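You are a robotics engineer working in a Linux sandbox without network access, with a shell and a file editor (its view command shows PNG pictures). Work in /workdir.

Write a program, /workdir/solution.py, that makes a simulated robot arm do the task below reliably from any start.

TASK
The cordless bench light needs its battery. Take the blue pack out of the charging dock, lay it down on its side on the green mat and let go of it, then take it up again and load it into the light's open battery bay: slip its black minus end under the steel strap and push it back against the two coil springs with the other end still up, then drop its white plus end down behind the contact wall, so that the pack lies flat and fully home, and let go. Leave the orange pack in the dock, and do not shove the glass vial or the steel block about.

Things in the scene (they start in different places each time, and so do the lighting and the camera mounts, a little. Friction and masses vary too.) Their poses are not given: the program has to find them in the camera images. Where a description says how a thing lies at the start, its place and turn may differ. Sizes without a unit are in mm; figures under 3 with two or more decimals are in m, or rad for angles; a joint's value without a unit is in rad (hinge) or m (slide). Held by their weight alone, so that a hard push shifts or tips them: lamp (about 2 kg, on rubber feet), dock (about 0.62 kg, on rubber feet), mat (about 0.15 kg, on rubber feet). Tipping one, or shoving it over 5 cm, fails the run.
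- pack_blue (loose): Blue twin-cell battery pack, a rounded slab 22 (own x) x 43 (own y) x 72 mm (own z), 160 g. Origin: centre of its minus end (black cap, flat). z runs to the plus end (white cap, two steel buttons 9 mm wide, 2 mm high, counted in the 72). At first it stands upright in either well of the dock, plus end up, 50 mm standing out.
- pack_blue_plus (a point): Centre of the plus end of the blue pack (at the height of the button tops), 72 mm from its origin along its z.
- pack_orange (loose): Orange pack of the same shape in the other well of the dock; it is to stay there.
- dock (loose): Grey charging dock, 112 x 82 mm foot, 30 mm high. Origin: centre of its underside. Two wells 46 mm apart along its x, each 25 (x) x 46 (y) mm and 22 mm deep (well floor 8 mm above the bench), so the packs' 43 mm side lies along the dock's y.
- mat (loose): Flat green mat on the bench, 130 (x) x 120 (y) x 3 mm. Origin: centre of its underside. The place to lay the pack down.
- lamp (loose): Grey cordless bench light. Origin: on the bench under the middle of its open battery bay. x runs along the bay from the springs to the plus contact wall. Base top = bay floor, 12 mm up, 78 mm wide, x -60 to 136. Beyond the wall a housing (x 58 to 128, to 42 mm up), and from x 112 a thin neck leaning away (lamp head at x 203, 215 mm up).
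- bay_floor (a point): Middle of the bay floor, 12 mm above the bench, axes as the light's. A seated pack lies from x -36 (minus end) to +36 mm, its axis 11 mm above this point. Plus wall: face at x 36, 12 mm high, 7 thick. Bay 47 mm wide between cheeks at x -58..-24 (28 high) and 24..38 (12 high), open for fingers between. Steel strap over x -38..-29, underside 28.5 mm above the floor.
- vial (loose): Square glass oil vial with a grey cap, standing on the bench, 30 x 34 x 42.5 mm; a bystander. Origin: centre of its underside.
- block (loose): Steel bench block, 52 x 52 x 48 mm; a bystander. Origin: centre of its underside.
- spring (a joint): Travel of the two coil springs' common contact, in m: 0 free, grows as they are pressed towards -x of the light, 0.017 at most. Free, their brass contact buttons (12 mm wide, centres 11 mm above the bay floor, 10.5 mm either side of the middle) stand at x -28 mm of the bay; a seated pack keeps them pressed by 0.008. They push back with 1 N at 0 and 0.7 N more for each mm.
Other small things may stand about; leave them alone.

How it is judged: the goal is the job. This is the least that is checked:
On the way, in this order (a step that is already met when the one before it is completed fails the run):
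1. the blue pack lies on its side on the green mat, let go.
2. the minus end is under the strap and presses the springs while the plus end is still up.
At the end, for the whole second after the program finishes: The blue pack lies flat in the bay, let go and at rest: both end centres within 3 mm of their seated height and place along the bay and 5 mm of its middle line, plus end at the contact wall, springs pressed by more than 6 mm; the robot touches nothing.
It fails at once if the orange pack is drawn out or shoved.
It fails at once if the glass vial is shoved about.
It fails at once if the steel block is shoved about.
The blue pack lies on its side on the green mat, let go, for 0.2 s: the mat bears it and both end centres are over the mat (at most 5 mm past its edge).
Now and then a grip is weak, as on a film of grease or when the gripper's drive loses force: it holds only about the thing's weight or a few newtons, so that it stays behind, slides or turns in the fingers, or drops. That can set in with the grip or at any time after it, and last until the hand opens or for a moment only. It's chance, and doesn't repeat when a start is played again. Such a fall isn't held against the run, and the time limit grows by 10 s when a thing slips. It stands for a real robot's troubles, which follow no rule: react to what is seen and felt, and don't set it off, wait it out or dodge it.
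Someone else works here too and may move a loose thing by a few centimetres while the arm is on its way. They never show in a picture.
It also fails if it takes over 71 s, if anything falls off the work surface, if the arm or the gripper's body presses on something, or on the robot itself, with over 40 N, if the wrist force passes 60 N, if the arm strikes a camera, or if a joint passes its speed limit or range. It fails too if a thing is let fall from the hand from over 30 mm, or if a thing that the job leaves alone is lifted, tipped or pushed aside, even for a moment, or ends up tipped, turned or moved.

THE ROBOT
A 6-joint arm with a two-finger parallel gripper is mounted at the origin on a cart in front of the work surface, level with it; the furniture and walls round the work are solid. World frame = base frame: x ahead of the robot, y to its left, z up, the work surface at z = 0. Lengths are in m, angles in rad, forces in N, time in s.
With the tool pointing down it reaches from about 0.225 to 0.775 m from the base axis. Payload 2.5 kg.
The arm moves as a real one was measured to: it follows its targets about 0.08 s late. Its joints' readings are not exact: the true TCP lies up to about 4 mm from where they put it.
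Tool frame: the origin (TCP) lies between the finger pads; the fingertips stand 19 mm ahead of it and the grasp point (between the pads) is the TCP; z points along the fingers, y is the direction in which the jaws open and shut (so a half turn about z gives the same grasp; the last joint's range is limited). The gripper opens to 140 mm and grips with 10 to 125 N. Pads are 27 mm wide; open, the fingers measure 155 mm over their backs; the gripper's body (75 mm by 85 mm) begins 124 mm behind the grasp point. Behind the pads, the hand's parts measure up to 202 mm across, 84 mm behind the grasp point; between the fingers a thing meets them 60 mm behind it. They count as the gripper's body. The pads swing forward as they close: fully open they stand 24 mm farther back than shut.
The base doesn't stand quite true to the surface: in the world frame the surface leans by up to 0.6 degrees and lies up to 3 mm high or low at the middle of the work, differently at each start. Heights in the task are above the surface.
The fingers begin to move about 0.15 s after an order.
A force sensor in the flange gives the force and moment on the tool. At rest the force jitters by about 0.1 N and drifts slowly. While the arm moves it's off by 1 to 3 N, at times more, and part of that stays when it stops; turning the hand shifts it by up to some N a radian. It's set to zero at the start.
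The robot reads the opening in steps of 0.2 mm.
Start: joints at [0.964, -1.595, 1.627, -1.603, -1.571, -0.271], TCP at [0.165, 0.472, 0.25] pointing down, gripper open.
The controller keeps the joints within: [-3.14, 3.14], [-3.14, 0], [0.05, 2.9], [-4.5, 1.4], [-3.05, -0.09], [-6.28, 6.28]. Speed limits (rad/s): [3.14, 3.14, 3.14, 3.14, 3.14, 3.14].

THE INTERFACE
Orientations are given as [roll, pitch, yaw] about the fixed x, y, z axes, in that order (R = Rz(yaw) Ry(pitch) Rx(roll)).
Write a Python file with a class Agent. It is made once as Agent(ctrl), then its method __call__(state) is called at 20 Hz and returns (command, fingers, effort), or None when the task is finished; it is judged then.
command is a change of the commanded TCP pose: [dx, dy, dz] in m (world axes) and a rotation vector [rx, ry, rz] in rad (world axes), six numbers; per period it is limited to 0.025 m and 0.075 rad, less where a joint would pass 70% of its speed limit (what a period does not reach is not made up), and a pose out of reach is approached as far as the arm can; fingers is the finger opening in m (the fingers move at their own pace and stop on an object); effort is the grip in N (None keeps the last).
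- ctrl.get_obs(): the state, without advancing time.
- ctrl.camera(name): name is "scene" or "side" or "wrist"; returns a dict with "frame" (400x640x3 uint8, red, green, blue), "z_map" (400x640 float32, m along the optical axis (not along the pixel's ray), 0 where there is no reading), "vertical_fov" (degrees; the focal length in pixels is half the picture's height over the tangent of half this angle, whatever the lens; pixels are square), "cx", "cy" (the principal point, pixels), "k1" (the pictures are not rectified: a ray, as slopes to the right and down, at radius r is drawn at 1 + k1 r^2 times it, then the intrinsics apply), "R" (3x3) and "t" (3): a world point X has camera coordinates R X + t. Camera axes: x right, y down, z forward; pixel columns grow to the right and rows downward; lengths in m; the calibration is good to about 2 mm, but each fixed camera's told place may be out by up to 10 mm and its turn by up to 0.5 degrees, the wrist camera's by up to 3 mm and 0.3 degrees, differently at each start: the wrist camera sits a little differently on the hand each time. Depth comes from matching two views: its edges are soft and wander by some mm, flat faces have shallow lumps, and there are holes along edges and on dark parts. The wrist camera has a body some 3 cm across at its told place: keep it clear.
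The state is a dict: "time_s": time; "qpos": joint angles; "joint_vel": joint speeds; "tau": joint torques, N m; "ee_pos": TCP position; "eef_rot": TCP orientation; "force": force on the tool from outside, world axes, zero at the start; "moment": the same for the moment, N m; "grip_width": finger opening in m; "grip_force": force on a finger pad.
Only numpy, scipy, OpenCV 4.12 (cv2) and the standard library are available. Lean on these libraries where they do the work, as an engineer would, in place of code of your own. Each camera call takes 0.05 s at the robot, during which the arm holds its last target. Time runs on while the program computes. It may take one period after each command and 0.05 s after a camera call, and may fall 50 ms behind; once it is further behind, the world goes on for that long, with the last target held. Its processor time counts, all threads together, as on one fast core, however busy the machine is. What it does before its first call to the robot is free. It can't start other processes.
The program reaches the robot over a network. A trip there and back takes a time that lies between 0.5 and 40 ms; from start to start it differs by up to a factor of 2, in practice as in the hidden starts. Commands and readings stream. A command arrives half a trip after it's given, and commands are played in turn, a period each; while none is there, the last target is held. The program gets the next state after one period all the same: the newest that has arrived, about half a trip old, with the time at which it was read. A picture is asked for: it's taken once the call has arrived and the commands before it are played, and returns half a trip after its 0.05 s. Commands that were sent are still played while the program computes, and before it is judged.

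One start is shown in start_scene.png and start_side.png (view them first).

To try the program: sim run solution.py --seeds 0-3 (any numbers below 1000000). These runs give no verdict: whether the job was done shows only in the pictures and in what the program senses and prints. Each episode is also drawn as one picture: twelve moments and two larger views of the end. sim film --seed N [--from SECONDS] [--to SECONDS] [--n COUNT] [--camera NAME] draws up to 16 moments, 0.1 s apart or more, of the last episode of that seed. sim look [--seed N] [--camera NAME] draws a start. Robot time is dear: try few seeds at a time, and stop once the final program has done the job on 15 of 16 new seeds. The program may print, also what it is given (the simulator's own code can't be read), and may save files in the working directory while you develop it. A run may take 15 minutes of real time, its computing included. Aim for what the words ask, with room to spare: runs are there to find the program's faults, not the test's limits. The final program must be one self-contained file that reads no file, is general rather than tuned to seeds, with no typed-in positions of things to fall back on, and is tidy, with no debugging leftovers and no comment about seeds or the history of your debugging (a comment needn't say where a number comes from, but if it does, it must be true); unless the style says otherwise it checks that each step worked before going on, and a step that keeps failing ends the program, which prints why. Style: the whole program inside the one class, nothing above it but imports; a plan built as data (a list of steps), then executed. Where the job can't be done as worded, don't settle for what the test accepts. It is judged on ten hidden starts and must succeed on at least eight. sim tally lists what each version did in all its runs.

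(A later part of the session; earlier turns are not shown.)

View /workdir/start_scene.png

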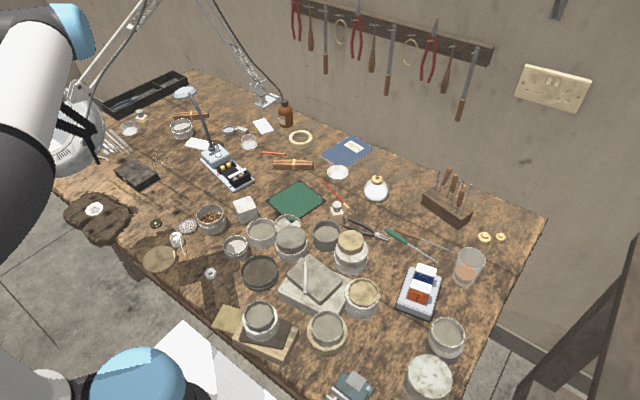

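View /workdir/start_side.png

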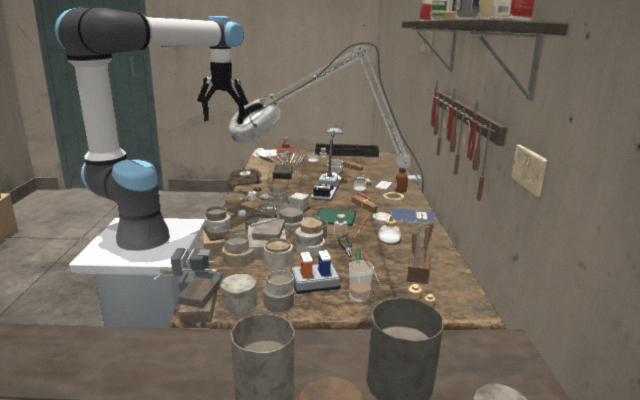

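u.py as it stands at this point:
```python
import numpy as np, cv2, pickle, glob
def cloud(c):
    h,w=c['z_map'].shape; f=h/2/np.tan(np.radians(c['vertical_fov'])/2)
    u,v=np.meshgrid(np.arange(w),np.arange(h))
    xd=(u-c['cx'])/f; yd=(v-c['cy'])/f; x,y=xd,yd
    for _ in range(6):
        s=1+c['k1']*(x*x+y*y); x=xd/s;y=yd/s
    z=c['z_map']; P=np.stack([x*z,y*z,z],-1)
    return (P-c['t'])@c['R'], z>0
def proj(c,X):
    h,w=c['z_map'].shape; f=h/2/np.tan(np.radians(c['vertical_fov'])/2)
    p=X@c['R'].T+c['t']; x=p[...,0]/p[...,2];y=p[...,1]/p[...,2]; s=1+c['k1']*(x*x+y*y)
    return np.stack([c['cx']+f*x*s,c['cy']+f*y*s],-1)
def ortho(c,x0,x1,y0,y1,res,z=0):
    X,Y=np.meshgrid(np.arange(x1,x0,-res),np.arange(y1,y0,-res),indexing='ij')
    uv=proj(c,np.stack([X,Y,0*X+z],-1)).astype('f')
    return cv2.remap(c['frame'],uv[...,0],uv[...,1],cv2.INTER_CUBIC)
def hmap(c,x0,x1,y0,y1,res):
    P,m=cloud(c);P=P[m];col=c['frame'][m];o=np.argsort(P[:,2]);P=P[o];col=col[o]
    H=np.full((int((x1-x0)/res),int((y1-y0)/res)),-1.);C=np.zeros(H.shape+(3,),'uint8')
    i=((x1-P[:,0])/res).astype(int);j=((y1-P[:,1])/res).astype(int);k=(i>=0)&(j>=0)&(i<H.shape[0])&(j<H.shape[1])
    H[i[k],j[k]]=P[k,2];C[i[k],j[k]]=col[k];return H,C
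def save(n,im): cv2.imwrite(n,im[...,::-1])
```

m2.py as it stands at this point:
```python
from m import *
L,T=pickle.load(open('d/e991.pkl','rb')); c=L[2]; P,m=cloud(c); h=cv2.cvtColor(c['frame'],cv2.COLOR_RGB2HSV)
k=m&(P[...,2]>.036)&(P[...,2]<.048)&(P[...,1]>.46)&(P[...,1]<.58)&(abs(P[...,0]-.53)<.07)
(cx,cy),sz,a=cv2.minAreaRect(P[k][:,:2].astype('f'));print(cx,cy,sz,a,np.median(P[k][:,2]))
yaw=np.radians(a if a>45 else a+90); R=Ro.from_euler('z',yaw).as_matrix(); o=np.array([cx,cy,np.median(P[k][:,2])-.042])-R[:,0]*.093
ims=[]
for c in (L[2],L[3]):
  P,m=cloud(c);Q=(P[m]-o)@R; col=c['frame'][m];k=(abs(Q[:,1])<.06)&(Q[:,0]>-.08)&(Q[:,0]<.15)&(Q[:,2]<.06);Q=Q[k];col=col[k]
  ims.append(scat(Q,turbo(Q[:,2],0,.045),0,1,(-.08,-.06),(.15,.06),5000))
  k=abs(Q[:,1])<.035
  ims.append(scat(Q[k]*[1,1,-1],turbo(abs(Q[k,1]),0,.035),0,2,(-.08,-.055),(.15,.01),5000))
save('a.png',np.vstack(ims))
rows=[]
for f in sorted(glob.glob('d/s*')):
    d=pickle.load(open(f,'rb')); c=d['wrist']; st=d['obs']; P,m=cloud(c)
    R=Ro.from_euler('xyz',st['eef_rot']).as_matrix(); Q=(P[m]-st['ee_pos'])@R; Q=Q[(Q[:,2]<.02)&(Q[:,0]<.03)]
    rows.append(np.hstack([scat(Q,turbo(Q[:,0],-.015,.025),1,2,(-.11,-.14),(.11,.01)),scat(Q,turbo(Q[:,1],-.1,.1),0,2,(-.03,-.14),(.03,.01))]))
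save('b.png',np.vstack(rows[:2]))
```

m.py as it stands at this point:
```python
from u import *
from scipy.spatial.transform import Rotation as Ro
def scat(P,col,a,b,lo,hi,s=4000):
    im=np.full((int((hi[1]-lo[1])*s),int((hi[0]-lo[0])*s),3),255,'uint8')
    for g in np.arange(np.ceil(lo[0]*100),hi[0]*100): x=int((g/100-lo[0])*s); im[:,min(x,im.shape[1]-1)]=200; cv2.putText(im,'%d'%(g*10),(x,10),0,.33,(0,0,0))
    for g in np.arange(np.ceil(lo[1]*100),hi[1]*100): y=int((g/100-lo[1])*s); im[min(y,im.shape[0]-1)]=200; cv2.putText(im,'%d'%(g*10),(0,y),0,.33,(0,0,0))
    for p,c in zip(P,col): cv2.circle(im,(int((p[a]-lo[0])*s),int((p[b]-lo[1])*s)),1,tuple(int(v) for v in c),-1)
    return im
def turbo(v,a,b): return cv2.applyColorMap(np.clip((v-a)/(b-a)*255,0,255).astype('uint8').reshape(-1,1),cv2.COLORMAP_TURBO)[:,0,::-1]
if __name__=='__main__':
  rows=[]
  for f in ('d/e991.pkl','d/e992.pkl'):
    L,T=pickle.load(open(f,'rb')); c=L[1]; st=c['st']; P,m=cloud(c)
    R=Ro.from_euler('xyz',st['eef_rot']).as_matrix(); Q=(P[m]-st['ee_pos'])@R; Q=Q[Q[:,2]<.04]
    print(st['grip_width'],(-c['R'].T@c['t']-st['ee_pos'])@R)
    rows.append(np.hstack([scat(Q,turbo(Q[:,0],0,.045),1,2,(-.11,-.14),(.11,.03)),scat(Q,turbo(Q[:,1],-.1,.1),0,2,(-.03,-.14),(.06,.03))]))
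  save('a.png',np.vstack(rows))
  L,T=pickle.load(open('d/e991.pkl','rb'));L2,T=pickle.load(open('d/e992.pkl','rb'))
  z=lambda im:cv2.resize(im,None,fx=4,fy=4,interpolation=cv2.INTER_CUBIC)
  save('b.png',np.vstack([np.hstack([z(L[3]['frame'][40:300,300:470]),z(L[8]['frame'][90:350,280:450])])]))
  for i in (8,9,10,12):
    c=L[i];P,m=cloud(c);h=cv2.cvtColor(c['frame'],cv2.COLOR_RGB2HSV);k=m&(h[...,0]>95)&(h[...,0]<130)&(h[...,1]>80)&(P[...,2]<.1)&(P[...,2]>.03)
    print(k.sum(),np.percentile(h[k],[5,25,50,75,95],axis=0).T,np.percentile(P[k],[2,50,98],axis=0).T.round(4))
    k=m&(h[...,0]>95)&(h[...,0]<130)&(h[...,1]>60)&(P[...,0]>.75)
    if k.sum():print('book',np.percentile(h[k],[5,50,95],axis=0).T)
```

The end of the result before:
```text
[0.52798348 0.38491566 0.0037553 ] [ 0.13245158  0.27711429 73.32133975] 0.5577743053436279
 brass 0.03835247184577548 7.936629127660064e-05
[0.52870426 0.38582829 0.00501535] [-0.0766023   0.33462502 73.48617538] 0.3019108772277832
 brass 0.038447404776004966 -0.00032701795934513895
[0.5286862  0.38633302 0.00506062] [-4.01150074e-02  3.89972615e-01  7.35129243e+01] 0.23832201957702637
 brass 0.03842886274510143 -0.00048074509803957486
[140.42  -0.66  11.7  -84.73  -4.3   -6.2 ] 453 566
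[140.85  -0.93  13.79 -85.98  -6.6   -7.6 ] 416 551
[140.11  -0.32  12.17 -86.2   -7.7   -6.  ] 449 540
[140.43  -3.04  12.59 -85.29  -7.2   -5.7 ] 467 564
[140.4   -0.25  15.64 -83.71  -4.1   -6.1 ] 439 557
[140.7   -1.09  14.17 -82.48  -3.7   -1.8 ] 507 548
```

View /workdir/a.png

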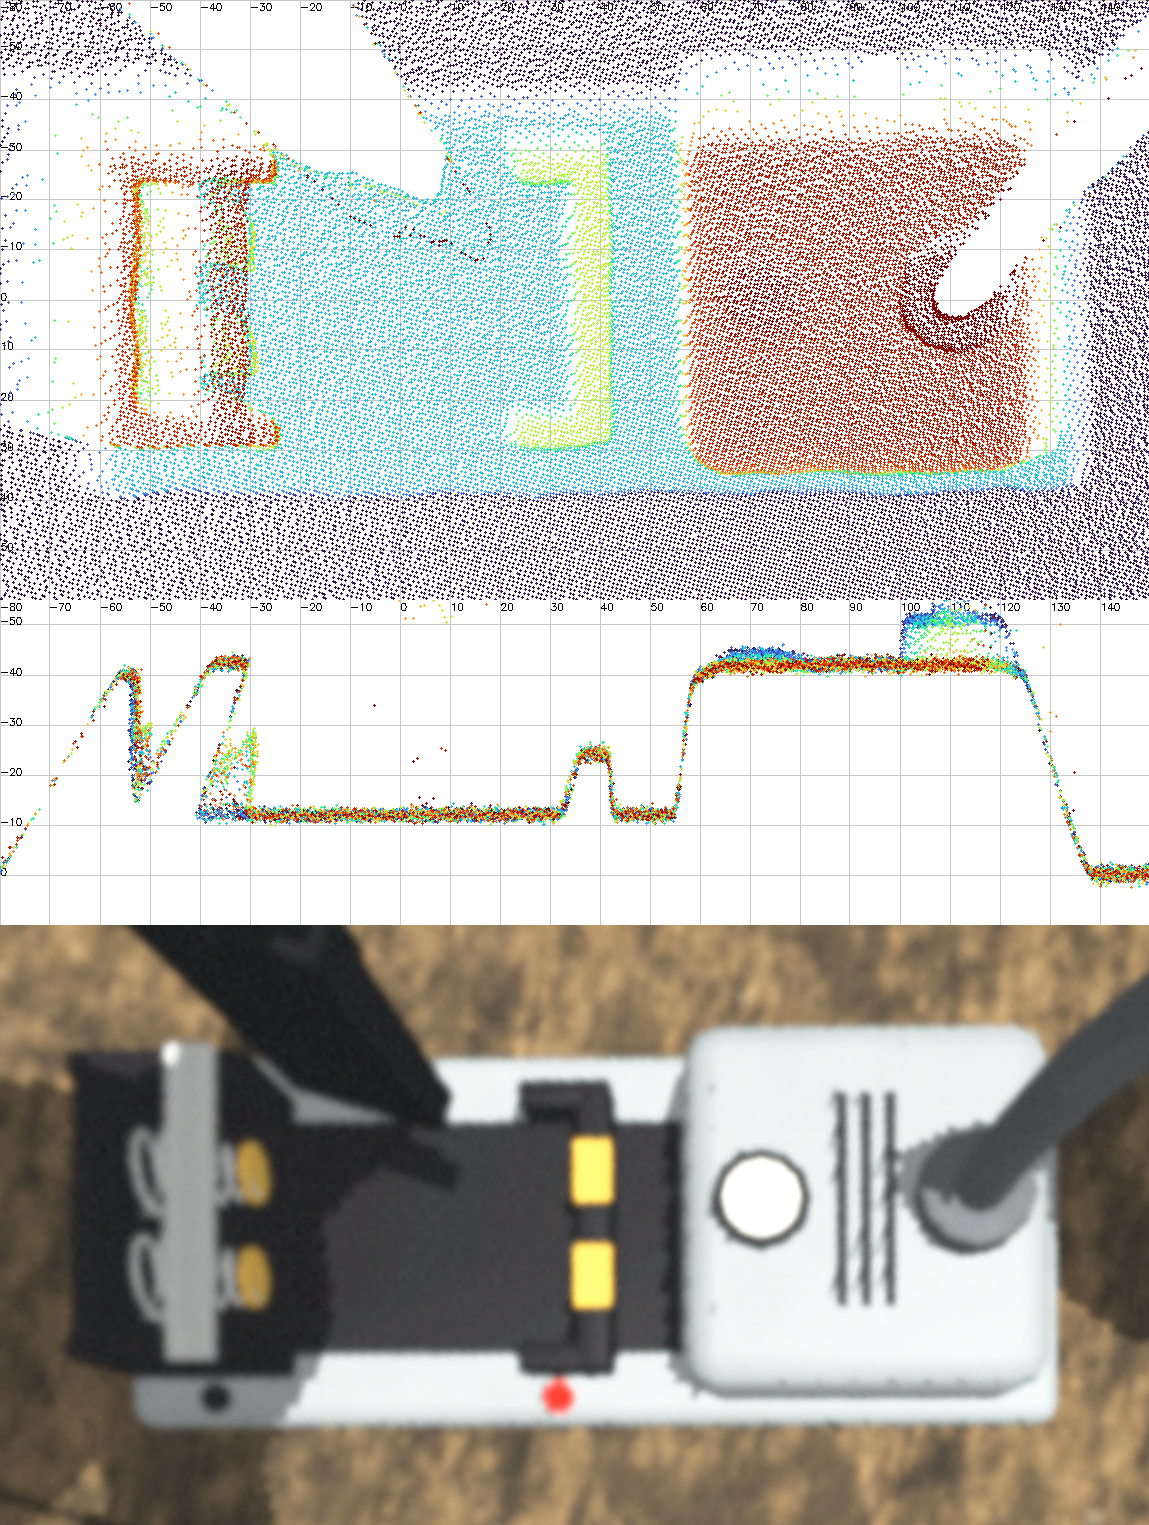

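```bash
cd /workdir; cat > solution.py <<'E'
import itertools
from collections import Counter
from types import SimpleNamespace

import cv2
import numpy as np
from scipy.ndimage import uniform_filter1d
from scipy.optimize import least_squares
from scipy.spatial.transform import Rotation, Slerp


class Agent:
    """Takes the blue pack from its dock, lays it on the mat and loads it into the light.

    The plan is a list of steps. Each step is a generator of robot commands that checks
    its own result and raises Failure if it is wrong; the hand is then freed, the pack is
    looked for, and the rest of the plan is built anew from how the pack lies.
    Poses are 4x4 matrices. Lengths are in m, but the box tables are written in mm.
    """

    class Failure(Exception):
        """A step did not have the result it should."""

    PERIOD = 0.05
    MAX_FAILURES = 4            # of any one step
    GRIP_FORCE = 60.0
    UP = np.array([0.0, 0.0, 1.0])

    # Boxes are rows of x0, x1, y0, y1, z0, z1, edge radius.
    PACK = np.array([[-11, 11, -21.5, 21.5, 0, 72, 0]]) / 1e3
    PACK_BLACK = np.array([[-11, 11, -21.5, 21.5, 0, 6, 1]]) / 1e3
    PACK_BLUE = np.array([[-11, 11, -21.5, 21.5, 6, 62, 1]]) / 1e3
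    PACK_WHITE = np.array([[-11, 11, -21.5, 21.5, 62, 70, 1]]) / 1e3
    PACK_HALF = np.array([0.011, 0.0215, 0.036])
    PACK_CENTRE = np.array([0.0, 0.0, 0.036])
    LAMP = np.array([
        [-400, 400, -400, 400, -50, 0, 0],          # bench
        [-60, 136, -39, 39, -20, 12, 1],            # base
        [58, 128, -34, 34, 0, 42, 5],               # housing
        [36, 43, -29.5, 29.5, 0, 24, 0],            # plus wall
        [24, 38, 23.5, 29.5, 0, 24, 0],             # low cheeks
        [24, 38, -29.5, -23.5, 0, 24, 0],
        [-58, -24, 23.5, 29.5, 0, 40, 0],           # high cheeks
        [-58, -24, -29.5, -23.5, 0, 40, 0],
        [-38, -29, -29.5, 29.5, 40.5, 42.5, 0],     # strap
        [-58, -52, -29.5, 29.5, 0, 40, 0],          # wall behind the springs
    ]) / 1e3
    BAY_FLOOR = 0.012

    # The pack's way into the bay: x of its lower minus edge, that edge's height
    # above the bay floor, and its tilt in degrees.
    BAY_VIEW = (-0.100, 0.060, 17)
    BAY_ABOVE = (-0.017, 0.036, 17)
    BAY_ENTRY = (-0.017, 0.0017, 17)
    BAY_PRESSED = (-0.036, 0.0017, 15)
    BAY_PAST_WALL = (-0.0385, 0.0015, 6)
    BAY_LEVEL = (-0.0385, 0.0015, 0)
    BAY_SEATED = (-0.0370, -0.0010, 0)

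    MAP_CELL = 0.004
    MAP_CORNER = np.array([0.15, -0.8])
    MAP_SHAPE = (185, 400)

    def __init__(self, ctrl):
        self.ctrl = ctrl
        self.rng = np.random.default_rng(0)
        self.rays = {}
        self.map = np.full(self.MAP_SHAPE + (3,), np.nan)   # highest point seen in each cell
        self.skin = self._pack_skin()
        self.camera_shift = np.zeros(3)
        self.view = None            # the latest picture
        self.pack = self.lamp = self.mat = self.dock = None
        self.held = None            # the pack's pose in the tool frame while it is gripped
        self.held_width = 0.0
        self.supported = True       # the pack may be let go of where it is
        self.laid = False           # the pack has been laid on the mat
        self.opening = 0.14
        self.state = ctrl.get_obs()
        self.target = self._tool()
        self.plan = [("survey the bench", self._survey), ("plan the rest", self._plan_rest)]
        self.commands = self._execute()

    def __call__(self, state):
        self.state = state
        return next(self.commands, None)

    # ------------------------------------------------------------------ plan

    def _plan_rest(self):
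        """Builds the steps that are left, from where the pack is."""
        lay = [
            ("take the pack", self._take_to_lay),
            ("lift the pack", self._lift),
            ("carry it to the mat", self._carry_to_mat),
            ("lay it down", self._lay_down),
            ("let go on the mat", self._let_go),
            ("check it lies on the mat", self._check_laid),
        ]
        load = [
            ("take the pack again", self._take_to_load),
            ("lift the pack again", self._lift),
            ("carry it to the bay", self._carry_to_bay),
            ("lower the minus end", self._lower_minus_end),
            ("press the springs", self._press_springs),
            ("lower the plus end", self._lower_plus_end),
            ("let go in the bay", self._let_go),
            ("check it is seated", self._check_seated),
        ]
        if self.held is not None:
            self.plan = lay[2:] + load
        elif not self.laid or self._upward_axis(self.pack)[0] == 0:
            self.plan = lay + load
        elif self._minus_end_in_bay():
            self.plan = load[:1] + load[4:]
        else:
            self.plan = load
        yield from ()

    def _execute(self):
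        failures = Counter()
        while self.plan:
            name, step = self.plan.pop(0)
            try:
                yield from step()
            except self.Failure as why:
                failures[name] += 1
                print(f"{self.state['time_s']:.1f} s: '{name}' failed: {why}")
                if failures[name] >= self.MAX_FAILURES:
                    print(f"Giving up: '{name}' failed {failures[name]} times.")
                    return
                if step == self._survey:
                    self.plan.insert(0, (name, step))
                else:
                    self.plan = [("recover the pack", self._recover),
                                 ("plan the rest", self._plan_rest)]
        print(f"{self.state['time_s']:.1f} s: the pack is seated in the light.")

    # ----------------------------------------------------------------- steps

    def _survey(self):
        """Calibrates the wrist camera and finds everything roughly in the scene picture."""
        yield from self._wait(1)
        self._calibrate_camera()
        view = self._look("scene")
        self._update_map()
        self.lamp = self._search_lamp(view.points[view.solid], np.radians(np.arange(0, 360, 10)))
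        self.mat = self._see_mat()
        blobs = [(b.mean(0), o.mean(0)) for b in self._blobs(view.blue, 15)
                 for o in self._blobs(view.orange, 15)]
        pairs = [(b, o) for b, o in blobs
                 if 0.025 < np.linalg.norm(b - o) < 0.07 and min(b[2], o[2]) > 0.03]
        if self.mat is None or not pairs:
            raise self.Failure("the mat and the two packs are not all in sight")
        blue, orange = min(pairs, key=lambda p: abs(np.linalg.norm(p[0] - p[1]) - 0.046))
        away = blue - orange
        self.pack = self._pose(self._turn("z", np.arctan2(away[1], away[0])), [*blue[:2], 0.008])
        self.dock = (blue + orange) / 2
        self._forget_pack()
        grasp = self.pack @ self._grasp(self.UP, np.array([1.0, 0, 0]), 35, 0.019)
        yield from self._move(self._shifted(self.target, [0.08, -0.1, 0]), settle=False)
        self.opening = 0.08
        yield from self._travel(self._backed_off(grasp, 0.08))
        self._find_pack()

    def _take_to_lay(self):
        yield from self._take(for_loading=False)

    def _take_to_load(self):
        yield from self._take(for_loading=True)

    def _take(self, for_loading):
        """Lines up on the pack, looking again until it stays put, and grips it."""
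        for _ in range(4):
            grip, width, self.opening = self._choose_grasp(for_loading)
            seen = self.pack
            yield from self._travel(self._backed_off(seen @ grip, 0.05))
            self._find_pack()
            if self._agree(seen, self.pack, 0.008, 8):
                break
        else:
            raise self.Failure("the pack does not stay put")
        grip, width, self.opening = self._choose_grasp(for_loading)
        grasp = self.pack @ grip
        start = self._backed_off(grasp, 0.045)
        yield from self._move(start, settle=False)
        yield from self._fingers(self.opening)
        arrived = yield from self._move(grasp, speed=0.06, force_limit=8)
        seen = self.pack
        if arrived:
            self._find_pack()
        if not (arrived and self._agree(seen, self.pack, 0.004, 6)):
            yield from self._move(start, speed=0.1)
            raise self.Failure("the pack is not where it was seen")
        yield from self._fingers(0.0)
        if abs(self.state["grip_width"] - width) > 0.004:
            raise self.Failure(f"the fingers closed to {self.state['grip_width'] * 1e3:.0f} mm")
        self.held, self.held_width = np.linalg.inv(self.target) @ self.pack, width
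        self._find_held_pack()

    def _lift(self):
        """Draws the pack straight up and checks that it came along."""
        before = self.held
        if not (yield from self._move(self._shifted(self.target, 0.014 * self.UP),
                                      speed=0.06, force_limit=15)):
            raise self.Failure("the pack is stuck")
        self._find_held_pack()
        if not self._agree(before, self.held, 0.004, 6):
            yield from self._move(self._shifted(self.target, -0.014 * self.UP),
                                  speed=0.03, force_limit=4)
            raise self.Failure("the pack slipped in the fingers")
        self.supported = False
        yield from self._move(self._shifted(self.target, 0.026 * self.UP), speed=0.12,
                              settle=False)

    def _carry_to_mat(self):
        """Turns the pack onto its side on the way to a place just above the mat."""
        on_side = True
        for _ in range(4):
            held, mat = self.held, self.mat
            yield from self._travel(self._shifted(self._choose_placing(on_side), 0.03 * self.UP))
            self._find_held_pack()
            self._find_mat()
            if not self._agree(held, self.held, 0.008, 10):
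                on_side = False     # it is turning in the fingers: set it down as it hangs
            elif np.linalg.norm(mat[:2] - self.mat[:2]) < 0.02:
                return
        raise self.Failure("the pack and the mat do not stay put")

    def _lay_down(self):
        pack = self.target @ self.held
        face = pack[:3, :3] @ self._upward_axis(pack)[1]
        turn = Rotation.align_vectors([self.UP], [face])[0].as_matrix()
        tool = self._over_mat(turn @ self.target[:3, :3])
        if (yield from self._move(self._shifted(tool, 0.003 * self.UP), speed=0.05,
                                  force_limit=5)):
            if (yield from self._move(self._shifted(tool, -0.003 * self.UP), speed=0.006,
                                      force_limit=2.5)):
                self._find_held_pack()
                if self._corners(self.pack)[:, 2].min() > self.mat[2] + 0.003:
                    raise self.Failure("the pack did not touch the mat")
        self.supported = True

    def _let_go(self):
        self.held = None
        yield from self._fingers(min(self.held_width + 0.018, 0.14))
        yield from self._move(self._backed_off(self.target, 0.06), speed=0.12, settle=False)

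    def _check_laid(self):
        yield from self._move(self._pose(self._pointing_down(self._heading(self.target)),
                                         self.mat + 0.085 * self.UP))
        self._find_pack()
        self._find_mat()
        ends = self._apply(self.pack, np.outer([0, 2], self.PACK_CENTRE)) - self.mat
        if abs(self.pack[2, 0]) < 0.98 or abs(ends[:, 2] - self.PACK_HALF[0]).max() > 0.004:
            raise self.Failure("the pack is not lying on its broad side")
        if np.linalg.norm(ends[:, :2], axis=1).max() > 0.06:
            raise self.Failure("the pack is not well inside the mat")
        self.laid = True

    def _carry_to_bay(self):
        """Measures the light from behind the bay, then again from right above it."""
        for _ in range(3):
            yield from self._travel(self._in_bay(self.BAY_VIEW))
            self._check_loading_grip()
            self._find_lamp(search=True)
            seen = self.lamp
            yield from self._move(self._in_bay(self.BAY_ABOVE), speed=0.15)
            self._check_loading_grip()
            self._find_lamp(search=True)
            if self._agree(seen, self.lamp, 0.003, 2):
                self.lamp = seen
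                return
        raise self.Failure("the light does not stay put")

    def _lower_minus_end(self):
        above = self._in_bay(self.BAY_ABOVE)
        entry = self._in_bay(self.BAY_ENTRY)
        if not (yield from self._move(above, entry, speed=0.035, force_limit=6)):
            yield from self._move(above, speed=0.05)
            raise self.Failure("the pack met something on the way down")
        self.supported = True

    def _press_springs(self):
        self._check_loading_grip()
        held, before = self.held, self.state["force"]
        arrived = yield from self._move(self._in_bay(self.BAY_PRESSED), speed=0.018,
                                        force_limit=15)
        push = (self.state["force"] - before) @ self.lamp[:3, 0]
        self._find_held_pack()
        if not arrived:
            yield from self._move(self._in_bay(self.BAY_ENTRY), speed=0.03)
            yield from self._move(self._in_bay(self.BAY_ABOVE), speed=0.05)
            self.supported = False
            raise self.Failure(f"the minus end caught on something ({push:.0f} N)")
        if not self._agree(held, self.held, 0.002, 3):
            raise self.Failure("the pack slipped in the fingers")
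        if push < 3:
            raise self.Failure(f"the springs push back with only {push:.1f} N")

    def _lower_plus_end(self):
        if not (yield from self._move(self._in_bay(self.BAY_PAST_WALL),
                                      self._in_bay(self.BAY_LEVEL),
                                      speed=0.02, turn_speed=0.25, force_limit=12)):
            raise self.Failure("the plus end caught on the wall")
        yield from self._move(self._in_bay(self.BAY_SEATED), speed=0.005, force_limit=4)

    def _check_seated(self):
        yield from self._wait(3)
        self._find_pack()
        self._find_lamp(search=False)
        ends = self._apply(np.linalg.inv(self.lamp) @ self.pack, np.outer([0, 2], self.PACK_CENTRE))
        error = ends - [[-0.036, 0, 0.023], [0.036, 0, 0.023]]
        if (abs(error) > [0.0025, 0.004, 0.002]).any():
            raise self.Failure(f"its ends are off by {np.round(error * 1e3, 1).tolist()} mm")

    def _recover(self):
        """Keeps a pack that hangs in the hand; otherwise opens the hand and looks for it."""
        yield from self._wait(4)
        if self.held is not None and not self.supported:
            self._find_held_pack()
            return
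        self.held, self.supported = None, True
        yield from self._fingers(max(self.held_width, 0.043) + 0.018)
        last = self._apply(self.pack, self.PACK_CENTRE)
        tool = self.target[:3, 3]
        if tool[2] < last[2] + 0.06:
            yield from self._move(self._backed_off(self.target, 0.06), speed=0.12, force_limit=20)
        self.opening = 0.1
        heading = self._heading(self.target)
        places = sorted([self.mat, self.dock, self.lamp[:3, 3]],
                        key=lambda place: np.linalg.norm(place - tool))
        lookouts = [self.target, self._pose(self._pointing_down(heading), [*tool[:2], 0.2])]
        lookouts += [self._pose(self._pointing_down(heading + turn), [*place[:2], 0.24])
                     for turn in (0, np.pi / 2) for place in places]
        for lookout in lookouts:
            yield from self._travel(lookout)
            self._look()
            pack = self._see_pack()
            if pack is not None:
                self.pack = pack
                self._update_map()
                return
        raise self.Failure("the pack is nowhere in sight")

    # ------------------------------------------------- choosing where to go

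    def _in_bay(self, station):
        """The tool pose that puts the held pack at a station on its way into the bay."""
        x, height, tilt = station
        cos, sin = np.cos(np.radians(tilt)), np.sin(np.radians(tilt))
        axes = np.array([[-sin, 0, cos], [0, -1, 0], [cos, 0, sin]]).T
        origin = [x, 0, self.BAY_FLOOR + height] + self.PACK_HALF[0] * axes[:, 0]
        return self.lamp @ self._pose(axes, origin) @ np.linalg.inv(self.held)

    def _minus_end_in_bay(self):
        pack = np.linalg.inv(self.lamp) @ self.pack
        x, y, z = pack[:3, 3]
        return -0.045 < x < -0.02 and abs(y) < 0.006 and z < 0.028 and pack[0, 2] > 0.9

    def _check_loading_grip(self):
        """The fingers must fit between the cheeks and stay off the bay floor."""
        self._find_held_pack()
        tool = np.linalg.inv(self.held)
        if not (0.020 < tool[0, 3] < 0.029 and 0.034 < tool[2, 3] < 0.046 and tool[2, 0] > 0.99):
            raise self.Failure("the pack has shifted in the fingers")

    def _grasp(self, top, face, lean, depth):
        """Tool pose in the pack's frame, leaning by `lean` degrees from `top` to `face`.

        `face` is the broad face that is up once the pack is laid down; the fingertips then
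        stay clear of the mat. The grasp point is `depth` from the pack's `top` end.
        """
        cos, sin = np.cos(np.radians(lean)), np.sin(np.radians(lean))
        z, x = -(cos * top + sin * face), sin * top - cos * face
        rise = 0.005 + 0.0177 * sin + 0.0135 * abs(cos) - self.PACK_HALF[0]
        point = self.PACK_CENTRE + top * (abs(top) @ self.PACK_HALF - depth) + face * rise
        return self._pose(np.column_stack([x, np.cross(z, x), z]), point)

    def _choose_grasp(self, for_loading):
        """The best grasp with room round it: (tool pose in the pack's frame, width, opening)."""
        x, y, z = np.eye(3)
        axis, up = self._upward_axis(self.pack)
        if axis == 0:
            options = [(z, up, 90, depth) for depth in (0.032, 0.035, 0.029)]
            if not for_loading:
                options += [(-z, up, 90, 0.036), (y, up, 90, 0.0215), (-y, up, 90, 0.0215)]
                options += [(end, up, lean, depth) for lean in (90, 65)
                            for depth in (0.036, 0.02, 0.008) for end in (z, -z)]
        elif for_loading:
            raise self.Failure("the pack is not lying on its broad side")
        else:
            faces = sorted([x, -x], key=lambda f: self.pack[:3, :3] @ f @ self.target[:3, 2])
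            depths = (0.019, 0.012) if axis == 2 else (0.010,)
            options = [(up, face, lean, depth) for face in faces
                       for lean in (42, 37, 47, 32) for depth in depths]
        grasps = []
        for gap in (0.020, 0.010):
            for option in options:
                grip = self._grasp(*option)
                width = 2 * abs(grip[:3, 1]) @ self.PACK_HALF
                grasps.append((grip, width, width + gap))
        best = self._roomiest(grasps, lambda g: self._room(self.pack @ g[0], g[1], g[2]))
        if best is None:
            self.laid = self.laid and not for_loading
            raise self.Failure("there is no room for the hand round the pack")
        return best

    def _over_mat(self, rotation):
        """The tool pose with this rotation at which the pack touches the middle of the mat."""
        corners = self._corners(self.held) @ rotation.T
        return self._pose(rotation, self.mat - [*corners.mean(0)[:2], corners[:, 2].min()])

    def _choose_placing(self, on_side):
        """The tool pose for setting the pack down, on its side or on its lowest face."""
        pack = self.target @ self.held
        faces = [pack[:3, :3] @ self._upward_axis(pack)[1]]
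        if on_side:
            faces.insert(0, pack[:3, 0])
        near = np.linalg.norm(self.target[:2, 3] - self.mat[:2]) < 0.1
        heading = self._heading(self.target if near else self.lamp)
        poses = []
        for face in faces:
            level = Rotation.align_vectors([self.UP], [face])[0].as_matrix() @ self.target[:3, :3]
            for turn in np.radians([0, 20, -20, 40, -40, 60, -60, 90, -90, 135, -135, 180]):
                spin = self._turn("z", heading + turn - self._heading(level))
                poses.append(self._over_mat(spin @ level))
        tips = np.array(list(itertools.product([-0.0135, 0.0135], [-0.025, 0.025], [0.0177])))
        poses = [pose for pose in poses if self._apply(pose, tips)[:, 2].min() > self.mat[2] + 0.001]
        best = self._roomiest(poses, lambda pose: self._room(pose, None, self.held_width + 0.018))
        if best is None:
            raise self.Failure("there is no room for the hand over the mat")
        return best

    @staticmethod
    def _roomiest(options, room):
        """The first option with all its margins, else the best that keeps 40 % of them."""
        best, most = None, 0.4
        for option in options:
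            share = room(option)
            if share >= 1:
                return option
            if share > most:
                best, most = option, share
        return best

    def _room(self, tool, width, opening):
        """The least clearance of hand and wrist at a pose, as a share of the wanted margin.

        The pads are checked, against the latest picture, if the gripped `width` is given.
        """
        joints, wrist = self._joints(self._shifted(tool, 0.04 * self.UP))
        if not 0.3 < joints[2] < 2.7 or tool[2, 2] > -0.5:
            return 0.0
        half = opening * 500
        links = max(half + 31, 65)
        body = np.array([[-19, 19, -links, links, -150, -52, 0],
                         [-38, 38, -63, 63, -225, -124, 0],
                         [30, 100, -28, 8, -225, -187, 0]]) / 1e3
        neck = np.linspace([0.112, 0, 0.042], [0.203, 0, 0.215], 12)
        head = neck[-1] + 0.035 * np.array(list(itertools.product([-1, 0, 1], [-1, 0, 1], [0])))
        points = np.vstack([self.map[self.map[..., 2] > 0.015],
                            self._apply(self.lamp, np.vstack([neck, head]))])
        inverse = np.linalg.inv(tool)
        shares = [self._distance(self._apply(inverse, points), body).min() / 0.015]
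        shares += [(np.linalg.norm(points - joint + 0.04 * self.UP, axis=1).min() - 0.08) / 0.04
                   for joint in wrist]
        if width is not None:
            pads = np.array([[-13.5, 13.5, width * 500, half + 7.5, -52, 17, 0]]) / 1e3
            points = self._apply(inverse, self.view.others)
            points[:, 1] = abs(points[:, 1])
            shares.append(self._distance(points, pads).min() / 0.0025)
        return min(shares)

    # ---------------------------------------------------------------- motion

    def _command(self, pose):
        """Sends one period's command and watches for the pack leaving the fingers."""
        turn = Rotation.from_matrix(pose[:3, :3] @ self.target[:3, :3].T).as_rotvec()
        change = np.r_[pose[:3, 3] - self.target[:3, 3], turn]
        self.target = pose
        yield change, self.opening, self.GRIP_FORCE
        if self.held is not None and self.state["grip_width"] < min(self.held_width - 0.008, 0.035):
            self.held = None
            raise self.Failure("the pack has left the fingers")

    def _wait(self, periods):
        for _ in range(periods):
            yield from self._command(self.target)

    def _fingers(self, opening):
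        """Moves the fingers and waits until they have arrived or stopped on something."""
        self.opening = opening
        widths = []
        while len(widths) < 40 and abs(self.state["grip_width"] - opening) > 0.001:
            yield from self._wait(1)
            widths.append(self.state["grip_width"])
            if len(widths) > 7 and np.ptp(widths[-4:]) < 0.0003:
                break

    def _move(self, *poses, speed=0.3, turn_speed=1.2, force_limit=None, settle=True):
        """Moves smoothly through the poses; False if `force_limit` stopped it on the way."""
        poses = np.array([self.target, *poses])
        times = [0.0]
        for pair in zip(poses, poses[1:]):
            samples = self._interpolate([0, 1], np.array(pair), np.linspace(0, 1, 7))
            joints = np.unwrap([self._joints(pose)[0] for pose in samples], axis=0)
            length, angle = self._difference(*pair)
            times.append(times[-1] + max(length / speed, angle / turn_speed, 1e-3,
                                         6 * abs(np.diff(joints, axis=0)).max() / 1.7))
        count = int(np.ceil(times[-1] / self.PERIOD))
        window = 7 if speed > 0.1 and count > 3 else 3
        ticks = np.clip(np.arange(1 - window // 2, count + window // 2 + 1) / count, 0, 1)
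        path = self._interpolate(times, poses, ticks * times[-1])
        path = uniform_filter1d(path, window, axis=0, mode="nearest")
        path[:, :3, :3] = Rotation.from_matrix(path[:, :3, :3]).as_matrix()
        if settle:
            path = np.concatenate([path, [path[-1]] * 4])
        rest = self.state["force"]
        for pose in path:
            yield from self._command(pose)
            if np.linalg.norm(self.state["force"] - rest) > (force_limit or 35):
                yield from self._command(self._tool())
                yield from self._wait(3)
                if force_limit is None:
                    raise self.Failure("the hand ran into something")
                return False
        return True

    def _travel(self, goal):
        """Moves to a pose, over whatever stands on the way."""
        start = self.target
        a, b = start[:3, 3], goal[:3, 3]
        length, angle = self._difference(start, goal)
        if np.linalg.norm((b - a)[:2]) < 0.05 and angle < 0.6:
            yield from self._move(goal, speed=0.15)
            return
        points = self.map[(self.map[..., 2] > 0) & (self.map[..., 2] < 0.15)]
        line = (b - a)[:2]
        along = np.clip((points - a)[:, :2] @ line / max(line @ line, 1e-9), 0, 1)
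        below = np.linalg.norm((points - a)[:, :2] - np.outer(along, line), axis=1) < 0.07
        hang = 0.025 if self.held is None else np.linalg.norm(self._corners(self.held), axis=1).max()
        height = points[below, 2].max(initial=0.05) + hang + 0.015
        first, last = self._heading(start), self._heading(goal)
        via = []
        for share, pose in ((0.0, start), (0.5, None), (1.0, goal)):
            point = a + share * (b - a)
            upright = self._pose(self._pointing_down(first + share * (last - first)),
                                 [*point[:2], max(point[2], height)])
            if pose is not None:
                halfway = self._interpolate([0, 1], np.array([upright, pose]), [0.5])[0]
                upright[:3, :3] = halfway[:3, :3]
            via.append(upright)
        yield from self._move(*via, goal)
        if self._difference(self._tool(), goal)[0] > 0.002:
            yield from self._wait(4)
            self.target = self._tool()

    # ------------------------------------------------------------ perception

    def _look(self, name="wrist"):
        """Takes a picture and turns it into world points and colour masks."""
        shot = self.ctrl.camera(name)
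        self.state = self.ctrl.get_obs()
        depth = shot["z_map"]
        focal = depth.shape[0] / 2 / np.tan(np.radians(shot["vertical_fov"]) / 2)
        matrix = np.array([[focal, 0, shot["cx"]], [0, focal, shot["cy"]], [0, 0, 1]])
        lens = np.array([shot["k1"], 0, 0, 0])
        if name not in self.rays:
            pixels = np.indices(depth.shape, dtype=np.float32)[::-1].reshape(2, -1).T
            slopes = cv2.undistortPoints(np.ascontiguousarray(pixels), matrix, lens)
            self.rays[name] = cv2.convertPointsToHomogeneous(slopes).reshape(*depth.shape, 3)
        tool = self._tool()
        camera = self._pose(shot["R"].T, -shot["R"].T @ shot["t"])
        if name == "wrist":
            camera = self._shifted(camera, tool[:3, :3] @ self.camera_shift)
        points = cv2.transform(self.rays[name] * depth[..., None], camera[:3])
        step = cv2.morphologyEx(depth, cv2.MORPH_GRADIENT, np.ones((3, 3), np.uint8))
        hsv = cv2.cvtColor(shot["frame"], cv2.COLOR_RGB2HSV)

        def colour(low, high):
            return (cv2.inRange(hsv, low, high) > 0) & (depth > 0)

        self.view = SimpleNamespace(
            points=points, depth=depth, camera=camera, tool=tool, matrix=matrix, lens=lens,
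            solid=(depth > 0) & (step < 0.03 * depth),
            blue=colour((102, 120, 25), (120, 255, 255)),
            orange=colour((3, 170, 60), (15, 255, 255)),
            green=colour((55, 60, 25), (90, 255, 255)),
            white=colour((0, 0, 95), (180, 60, 255)),
            black=colour((0, 0, 0), (180, 119, 75)))
        self.view.hand = self._hand_mask() if name == "wrist" else np.zeros(depth.shape, bool)
        return self.view

    def _hand_mask(self):
        local = cv2.transform(self.view.points, np.linalg.inv(self.view.tool)[:3])
        x, y, z = abs(local[..., 0]), abs(local[..., 1]), local[..., 2]
        half = self.state["grip_width"] / 2
        pads = (x < 0.017) & (y > half - 0.002) & (y < half + 0.012) & (z < 0.024)
        return pads | ((x < 0.045) & (y < 0.11) & (z < -0.045))

    def _calibrate_camera(self):
        """Finds the wrist camera's mounting error from the wide-open fingers in its picture."""
        self.camera_shift = np.zeros(3)
        view = self._look()
        x, y, z = self._apply(np.linalg.inv(view.tool), view.points[view.depth > 0]).T
        pad = abs(z + 0.038) < 0.02
        inner = pad & (abs(x) < 0.008) & (abs(abs(y) - 0.07) < 0.007)
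        middle = (np.median(y[inner & (y > 0)]) + np.median(y[inner & (y < 0)])) / 2
        y = abs(y - middle)
        front = np.median(x[pad & (abs(x - 0.0135) < 0.007) & (abs(y - 0.073) < 0.002)]) - 0.0135
        knuckle = (abs(z + 0.0845) < 0.008) & (abs(x - front) < 0.006) & (abs(y - 0.084) < 0.002)
        self.camera_shift = -np.array([front, middle, np.median(z[knuckle]) + 0.0845])
        if not np.linalg.norm(self.camera_shift) < 0.008:
            raise self.Failure("the fingers are not where the wrist camera should see them")

    def _update_map(self):
        """Enters what the latest picture shows, other than hand and pack, in the height map."""
        view = self.view
        points = view.points[::2, ::2][(view.solid & ~view.hand)[::2, ::2]]
        points = points[(points[:, 2] > -0.02) & (points[:, 2] < 0.25)]
        if self.pack is not None:
            points = points[self._from_pack(points) > 0.004]
            centre = self._apply(self.pack, self.PACK_CENTRE)
            view.others = points[np.linalg.norm(points - centre, axis=1) < 0.11]
            self._forget_pack()
        points = points[np.argsort(points[:, 2])]
        cells = np.floor((points[:, :2] - self.MAP_CORNER) / self.MAP_CELL).astype(int)
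        inside = ((cells >= 0) & (cells < self.MAP_SHAPE)).all(1)
        self.map[tuple(cells[inside].T)] = points[inside]

    def _forget_pack(self):
        known = ~np.isnan(self.map[..., 2])
        known[known] = self._from_pack(self.map[known]) < 0.01
        self.map[known] = np.nan

    def _from_pack(self, points):
        return self._distance(self._apply(np.linalg.inv(self.pack), points), self.PACK)

    def _blobs(self, mask, least):
        """The points of each patch of a mask that is on the bench, largest patch first."""
        mask = mask & self.view.solid & (abs(self.view.points[..., 2] - 0.13) < 0.15)
        _, labels, stats, _ = cv2.connectedComponentsWithStats(mask.astype(np.uint8))
        areas = stats[1:, cv2.CC_STAT_AREA]
        return [self.view.points[labels == i + 1] for i in np.argsort(-areas)[:12]
                if areas[i] >= least]

    def _see_mat(self):
        """The middle of the mat's top face in the latest picture, or None."""
        blobs = self._blobs(self.view.green, 150)
        if not blobs:
            return None
        level = np.median(blobs[0], axis=0)
        points = np.vstack([b for b in blobs if np.linalg.norm(b.mean(0) - level) < 0.1])
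        points = points[abs(points[:, 2] - level[2]) < 0.005]
        centre, size, _ = cv2.minAreaRect(points[:, :2])
        if min(size) < 0.08:
            return None
        slope = np.linalg.lstsq(np.c_[points[:, :2] - centre, np.ones(len(points))], points[:, 2],
                                rcond=None)[0]
        return np.array([*centre, slope[2]])

    def _find_mat(self):
        mat = self._see_mat()
        if mat is None:
            raise self.Failure("the mat is not in sight")
        self.mat = mat

    def _find_pack(self):
        self._look()
        pack = self._see_pack()
        if pack is None:
            raise self.Failure("the pack is not in sight")
        self.pack = pack
        self._update_map()

    def _find_held_pack(self):
        """Measures how the pack sits between the pads."""
        view = self._look()
        pack = self._see_pack()
        if pack is None:
            raise self.Failure("the pack is not in sight")
        held = np.linalg.inv(view.tool) @ pack
        if held[2, 0] > 0:      # the two broad faces are alike: let own x point to the hand
            held[:3, :2] *= -1
        across = held[:3, np.argmax(abs(held[1, :3]))]
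        square = Rotation.align_vectors([[0, np.sign(across[1]), 0]], [across])[0].as_matrix()
        centre = self._apply(held, self.PACK_CENTRE)
        held[:3, :3] = square @ held[:3, :3]
        held[:3, 3] = centre - held[:3, :3] @ self.PACK_CENTRE
        self.held, self.pack = held, view.tool @ held
        self._update_map()

    def _see_pack(self):
        """The blue pack's pose in the latest picture, however it lies, or None."""
        blobs = [b for b in self._blobs(self.view.blue, 60) if np.ptp(b, axis=0).max() < 0.09]
        guesses = [pose for blob in blobs[:2] for pose in self._guess_pack(blob)]
        if not guesses:
            return None
        pose = max(guesses, key=self._pack_score)
        view = self.view
        usable = view.solid & ~view.hand
        parts = [(view.points[mask & usable], box) for mask, box in (
            (view.blue, self.PACK_BLUE), (view.white, self.PACK_WHITE), (view.black, self.PACK_BLACK))]
        for reach in (0.005, 0.0025):
            inverse = np.linalg.inv(pose)
            near = [(points[self._distance(self._apply(inverse, points), box) < reach][::3], box)
                    for points, box in parts]
            if len(near[0][0]) < 10:
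                return None
            pose = self._fit(pose, near, 0.001)
        return pose if self._pack_score(pose) > 0.25 else None

    def _guess_pack(self, blob):
        """The poses in which one of the pack's sides covers the blob's largest flat part."""
        centre, normal, flat = self._plane(blob, 0.0015)
        normal = normal * np.sign(normal @ (self.view.camera[:3, 3] - centre))
        basis = Rotation.align_vectors([normal], [self.UP])[0].as_matrix()
        outline = ((flat - centre) @ basis)[:, :2].astype(np.float32)
        angle = np.radians(cv2.minAreaRect(outline)[2])
        for quarter in range(4):
            along = basis @ self._turn("z", angle + quarter * np.pi / 2)[:, 0]
            across = np.cross(along, normal)
            low, high = np.percentile((flat - centre) @ np.c_[along, across], [1, 99], axis=0)
            for axes, half in (((normal, across, along), self.PACK_HALF[0]),
                               ((-across, normal, along), self.PACK_HALF[1])):
                for start in (high[0] - self.PACK_BLUE[0, 5], low[0] - self.PACK_BLUE[0, 4]):
                    origin = centre + start * along + (low[1] + high[1]) / 2 * across - half * normal
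                    yield self._pose(np.column_stack(axes), origin)

    def _pack_skin(self):
        """Points spread over the pack's faces, with their normals."""
        points, normals = [], []
        grid = [np.linspace(-0.008, 0.008, 4), np.linspace(-0.018, 0.018, 7),
                np.r_[0.002, 0.004, np.linspace(0.010, 0.058, 9), 0.065, 0.068]]
        for axis, ends in enumerate(([-0.011, 0.011], [-0.0215, 0.0215], [0.0, 0.070])):
            for end, sign in zip(ends, (-1, 1)):
                face = list(itertools.product(*grid[:axis], [end], *grid[axis + 1:]))
                points += face
                normals += [sign * np.eye(3)[axis]] * len(face)
        return np.array(points), np.array(normals)

    def _pack_score(self, pose):
        """How well depth and colour bear out a pose of the pack, from -2 to 1."""
        view, (points, normals) = self.view, self.skin
        seen_from = np.linalg.inv(view.camera) @ pose
        local = self._apply(seen_from, points)
        facing = -np.sum(normals @ seen_from[:3, :3].T * local, axis=1) / local[:, 2]
        pixels = cv2.projectPoints(local, np.zeros(3), np.zeros(3), view.matrix, view.lens)[0][:, 0]
        keep = (facing > 0.2) & ((pixels >= 0) & (pixels < [639, 399])).all(1)
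        at = tuple(np.rint(pixels[keep]).astype(int).T[::-1])
        behind, z = view.depth[at] - local[keep, 2], points[keep, 2]
        matches = np.where(z < self.PACK_BLUE[0, 4], view.black[at],
                           np.where(z > self.PACK_BLUE[0, 5], view.white[at], view.blue[at]))
        votes = np.select([behind > 0.007, behind < -0.007, matches], [-2, 0, 1], -0.5)
        return votes @ facing[keep] / facing[facing > 0.2].sum()

    def _find_lamp(self, search):
        """Fits the light's model to the latest picture, after a search nearby if asked."""
        view = self.view
        points = view.points[view.solid & ~view.hand]
        points = points[np.linalg.norm(points[:, :2] - self._apply(self.lamp, [0.04, 0, 0])[:2],
                                       axis=1) < 0.19]
        points = points[(points[:, 2] < 0.06) & (self._from_pack(points) > 0.005)]
        lamp = self.lamp
        if search:
            lamp = self._search_lamp(points, self._heading(lamp) + np.radians(np.arange(-24, 25, 4)))
        for scale, count in ((0.003, 800), (0.001, 3000)):
            x, y, z = self._apply(np.linalg.inv(lamp), points).T
            near = points[(abs(x - 0.038) < 0.104) & (abs(y) < 0.046) & (z < 0.046)]
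            if len(near) < 800:
                raise self.Failure("the light is not in sight")
            near = near[self.rng.permutation(len(near))[:count]]
            lamp = self._fit(lamp, [(near, self.LAMP)], scale)
        if np.mean(abs(self._distance(self._apply(np.linalg.inv(lamp), near), self.LAMP)) < 0.002) < 0.8:
            raise self.Failure("the light's model does not fit the picture")
        self.lamp = lamp

    def _search_lamp(self, points, headings):
        """The light's rough pose: where its outline of heights best matches the points."""
        cell = self.MAP_CELL
        cells = np.floor((points[:, :2] - self.MAP_CORNER) / cell).astype(int)
        inside = ((cells >= 0) & (cells < self.MAP_SHAPE)).all(1) & (abs(points[:, 2] - 0.02) < 0.05)
        points, cells = points[inside], cells[inside]
        centre, normal, _ = self._plane(points[points[:, 2] < 0.02], 0.002)
        rise = (points - centre) @ normal / normal[2]
        first = cells.min(0)
        heights = np.full(np.ptp(cells, axis=0) + 1, -1.0, np.float32)
        np.maximum.at(heights, tuple((cells - first).T), rise.astype(np.float32))
        levels = np.array([0.0, 0.012, 0.024, 0.042])
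        votes = [np.where(heights < -0.5, 0, 2 * np.exp(-((heights - level) / 0.006) ** 2) - 1)
                 .astype(np.float32) for level in levels]
        offsets = (np.indices((61, 61)).transpose(1, 2, 0) - 30) * cell
        best = (-np.inf,)
        for heading in headings:
            x, y = (offsets @ self._turn("z", heading)[:2, :2] + [0.038, 0]).transpose(2, 0, 1)
            model = np.where((abs(x - 0.038) < 0.108) & (abs(y) < 0.049), 0.0, -1.0)
            for x0, x1, y0, y1, _, top, _ in self.LAMP[1:]:
                model = np.where((x > x0) & (x < x1) & (y > y0) & (y < y1), np.maximum(model, top), model)
            score = sum(cv2.filter2D(vote, -1, (abs(model - level) < 0.003).astype(np.float32),
                                     borderType=cv2.BORDER_CONSTANT)
                        for vote, level in zip(votes, levels))
            best = max(best, (score.max(), heading, np.unravel_index(score.argmax(), score.shape)))
        _, heading, index = best
        middle = self.MAP_CORNER + (first + index + 0.5) * cell
        level = centre[2] - (middle - centre[:2]) @ normal[:2] / normal[2]
        rotation = self._turn("z", heading)
        return self._pose(rotation, [*middle, level] - 0.038 * rotation[:, 0])

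    def _plane(self, points, tolerance):
        """The plane that holds most of the points: a point on it, its normal, those points."""
        sample = points[self.rng.integers(len(points), size=600)].astype(float)
        a, b, c = sample.reshape(3, -1, 3)
        normals = np.cross(b - a, c - a)
        sizes = np.linalg.norm(normals, axis=1)
        offsets = abs(sample @ normals.T - np.sum(a * normals, axis=1))
        best = np.argmax((offsets < tolerance * sizes).sum(0))
        centre, normal = a[best], normals[best] / sizes[best]
        for _ in range(2):
            flat = points[abs((points - centre) @ normal) < tolerance].astype(float)
            centre, normal = flat.mean(0), np.linalg.eigh(np.cov(flat.T))[1][:, 0]
        return centre, normal, flat

    def _fit(self, pose, parts, scale):
        """Refines a pose so that each set of points lies on its boxes."""
        parts = [(self._apply(np.linalg.inv(pose), points), boxes) for points, boxes in parts]

        def change(v):
            return self._pose(cv2.Rodrigues(v[3:])[0], v[:3])

        def residuals(v):
            return np.concatenate([self._distance(self._apply(change(v), points), boxes)
                                   for points, boxes in parts] + [0.02 * v[:3]])

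        found = least_squares(residuals, np.zeros(6), loss="soft_l1", f_scale=scale, ftol=1e-4,
                              x_scale=[0.002] * 3 + [0.04] * 3, max_nfev=20)
        return pose @ np.linalg.inv(change(found.x))

    # -------------------------------------------------------------- geometry

    @staticmethod
    def _distance(points, boxes):
        """Signed distance from each point to the nearest of the rounded boxes."""
        radius = boxes[:, 6:]
        x, y, z = (abs(points[:, i] - (low + high) / 2) - (high - low) / 2 + radius
                   for i, (low, high) in enumerate(boxes[:, :6].T.reshape(3, 2, -1, 1)))
        outside = np.sqrt(np.maximum(x, 0) ** 2 + np.maximum(y, 0) ** 2 + np.maximum(z, 0) ** 2)
        return (outside + np.minimum(np.maximum(np.maximum(x, y), z), 0) - radius).min(0)

    @staticmethod
    def _joints(tool):
        """The arm's joint angles for a tool pose, and the places of its three wrist joints."""
        upper, fore = 0.425, 0.3922
        x, y, z, point = tool[:3].T
        third = point - 0.3246 * z
        base = np.arctan2(third[1], third[0]) - np.arcsin(0.1333 / max(np.hypot(*third[:2]), 0.1333))
        ahead, left = np.array([[np.cos(base), np.sin(base), 0], [-np.sin(base), np.cos(base), 0]])
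        axis = np.cross(left, z)
        axis /= np.linalg.norm(axis)
        second = third + 0.0997 * axis
        first = second - 0.1333 * left
        out, up = first @ ahead, first[2] - 0.1625
        elbow = np.arccos(np.clip((out**2 + up**2 - upper**2 - fore**2) / (2 * upper * fore), -1, 1))
        shoulder = -np.arctan2(up, out) - np.arctan2(fore * np.sin(elbow), upper + fore * np.cos(elbow))
        bend = np.arctan2(axis[2], -axis @ ahead) - np.pi / 2 - shoulder - elbow
        angles = [base, shoulder, elbow, bend, -np.arccos(left @ z), np.arctan2(axis @ y, -axis @ x)]
        return np.array(angles), (first, second, third)

    def _tool(self):
        return self._pose(Rotation.from_euler("xyz", self.state["eef_rot"]).as_matrix(),
                          self.state["ee_pos"])

    def _corners(self, pack):
        return self._apply(pack, list(itertools.product(*self.PACK[0, :6].reshape(3, 2))))

    def _agree(self, a, b, length, degrees):
        """Whether two poses of a thing agree, but for a half turn about its own z."""
        return any(moved < length and turned < np.radians(degrees) for moved, turned in
                   (self._difference(a, b @ np.diag([s, s, 1, 1])) for s in (1, -1)))

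    def _pointing_down(self, heading):
        return self._turn("z", heading) @ np.diag([1.0, -1.0, -1.0])

    def _backed_off(self, tool, length):
        return self._shifted(tool, -length * tool[:3, 2])

    def _shifted(self, pose, offset):
        return self._pose(pose[:3, :3], pose[:3, 3] + offset)

    @staticmethod
    def _upward_axis(pose):
        """Which of a thing's own axes is nearest to vertical, and its upward direction."""
        axis = np.argmax(abs(pose[2, :3]))
        return axis, np.eye(3)[axis] * np.sign(pose[2, axis])

    @staticmethod
    def _heading(pose):
        """The direction of a pose's x axis, in a range that the last joint can always reach."""
        return (np.arctan2(pose[1, 0], pose[0, 0]) + np.pi / 2) % (2 * np.pi) - np.pi / 2

    @staticmethod
    def _difference(a, b):
        return (np.linalg.norm(a[:3, 3] - b[:3, 3]),
                Rotation.from_matrix(a[:3, :3].T @ b[:3, :3]).magnitude())

    @staticmethod
    def _interpolate(times, poses, at):
        path = np.tile(np.eye(4), (len(at), 1, 1))
        path[:, :3, :3] = Slerp(times, Rotation.from_matrix(poses[:, :3, :3]))(at).as_matrix()
        path[:, :3, 3] = np.transpose([np.interp(at, times, poses[:, i, 3]) for i in range(3)])
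        return path

    @staticmethod
    def _turn(axis, angle):
        return Rotation.from_euler(axis, angle).as_matrix()

    @staticmethod
    def _apply(pose, points):
        return np.asarray(points) @ pose[:3, :3].T + pose[:3, 3]

    @staticmethod
    def _pose(rotation, position):
        pose = np.eye(4)
        pose[:3, :3], pose[:3, 3] = rotation, position
        return pose
E
cat > off.py <<'E'
from u import *
import time
from solution import Agent
from scipy.spatial.transform import Rotation as Ro
np.set_printoptions(precision=4,suppress=True,linewidth=170)
class C:
    def __init__(s,d): s.d=d
    def get_obs(s): return s.d['obs']
    def camera(s,n): return s.d[n]
def show(T): return (T[:3,3]*1e3).round(1), Ro.from_matrix(T[:3,:3]).as_euler('xyz',degrees=True).round(1)
if __name__=='__main__':
  for f in sorted(glob.glob('d/s*')):
    d=pickle.load(open(f,'rb')); a=Agent(C(d)); t=time.process_time()
    for i in range(3): a(d['obs'])
    print(show(a.lamp),a.mat,show(a.pack),a.camera_shift*1e3,time.process_time()-t)
  for f in ('d/e991.pkl','d/e992.pkl'):
    L,T=pickle.load(open(f,'rb')); d={'obs':L[1]['st'],'scene':L[0]}; a=Agent(C(d)); v=a._look('scene'); a.lamp=a._search_lamp(v.points[v.solid], np.radians(np.arange(0, 360, 10))); print(show(a.lamp)); a.pack=np.eye(4)
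    for i,c in enumerate(L[1:],1):
        d['wrist']=c;d['obs']=c['st'];t=time.process_time();a._look();t1=time.process_time()
        if f=='d/e991.pkl':print('   q err',(a._joints(a._tool())[0]-c['st']['qpos']))
        if i<4:
            a._find_lamp(True);t2=time.process_time()
            X,Y=np.meshgrid(np.arange(.02,.06,.0002),np.arange(-.03,.03,.0002));uv=proj(c,a._apply(a.lamp,np.stack([X,Y,0*X+.024],-1))).astype('f');im=cv2.remap(c['frame'],uv[...,0],uv[...,1],cv2.INTER_CUBIC)
            h=cv2.cvtColor(im,cv2.COLOR_RGB2HSV);k=(h[...,1]>100)&(h[...,2]>170)&(abs(Y)<.022)
            print(i,show(a.lamp),'brass',X[k].mean()*1e3,Y[k].mean()*1e3,t1-t,t2-t1)
        elif i<6: print(i,a._see_mat())
        else:
            p=a._see_pack();print(i,p is not None and (show(p),a._pack_score(p)),time.process_time()-t1)
E
OMP_NUM_THREADS=1 OPENBLAS_NUM_THREADS=1 python3 off.py
```

```text
Traceback (most recent call last):
  File "/workdir/off.py", line 14, in <module>
    for i in range(3): a(d['obs'])
                       ~^^^^^^^^^^
  File "/workdir/solution.py", line 85, in __call__
    return next(self.commands, None)
  File "/workdir/solution.py", line 124, in _execute
    yield from step()
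  File "/workdir/solution.py", line 147, in _survey
    self.mat = self._see_mat()
               ~~~~~~~~~~~~~^^
  File "/workdir/solution.py", line 655, in _see_mat
    centre, size, _ = cv2.minAreaRect(points[:, :2])
                      ~~~~~~~~~~~~~~~^^^^^^^^^^^^^^^
cv2.error: OpenCV(4.12.0) /io/opencv/modules/imgproc/src/convhull.cpp:143: error: (-215:Assertion failed) total >= 0 && (depth == CV_32F || depth == CV_32S) in function 'convexHull'
```

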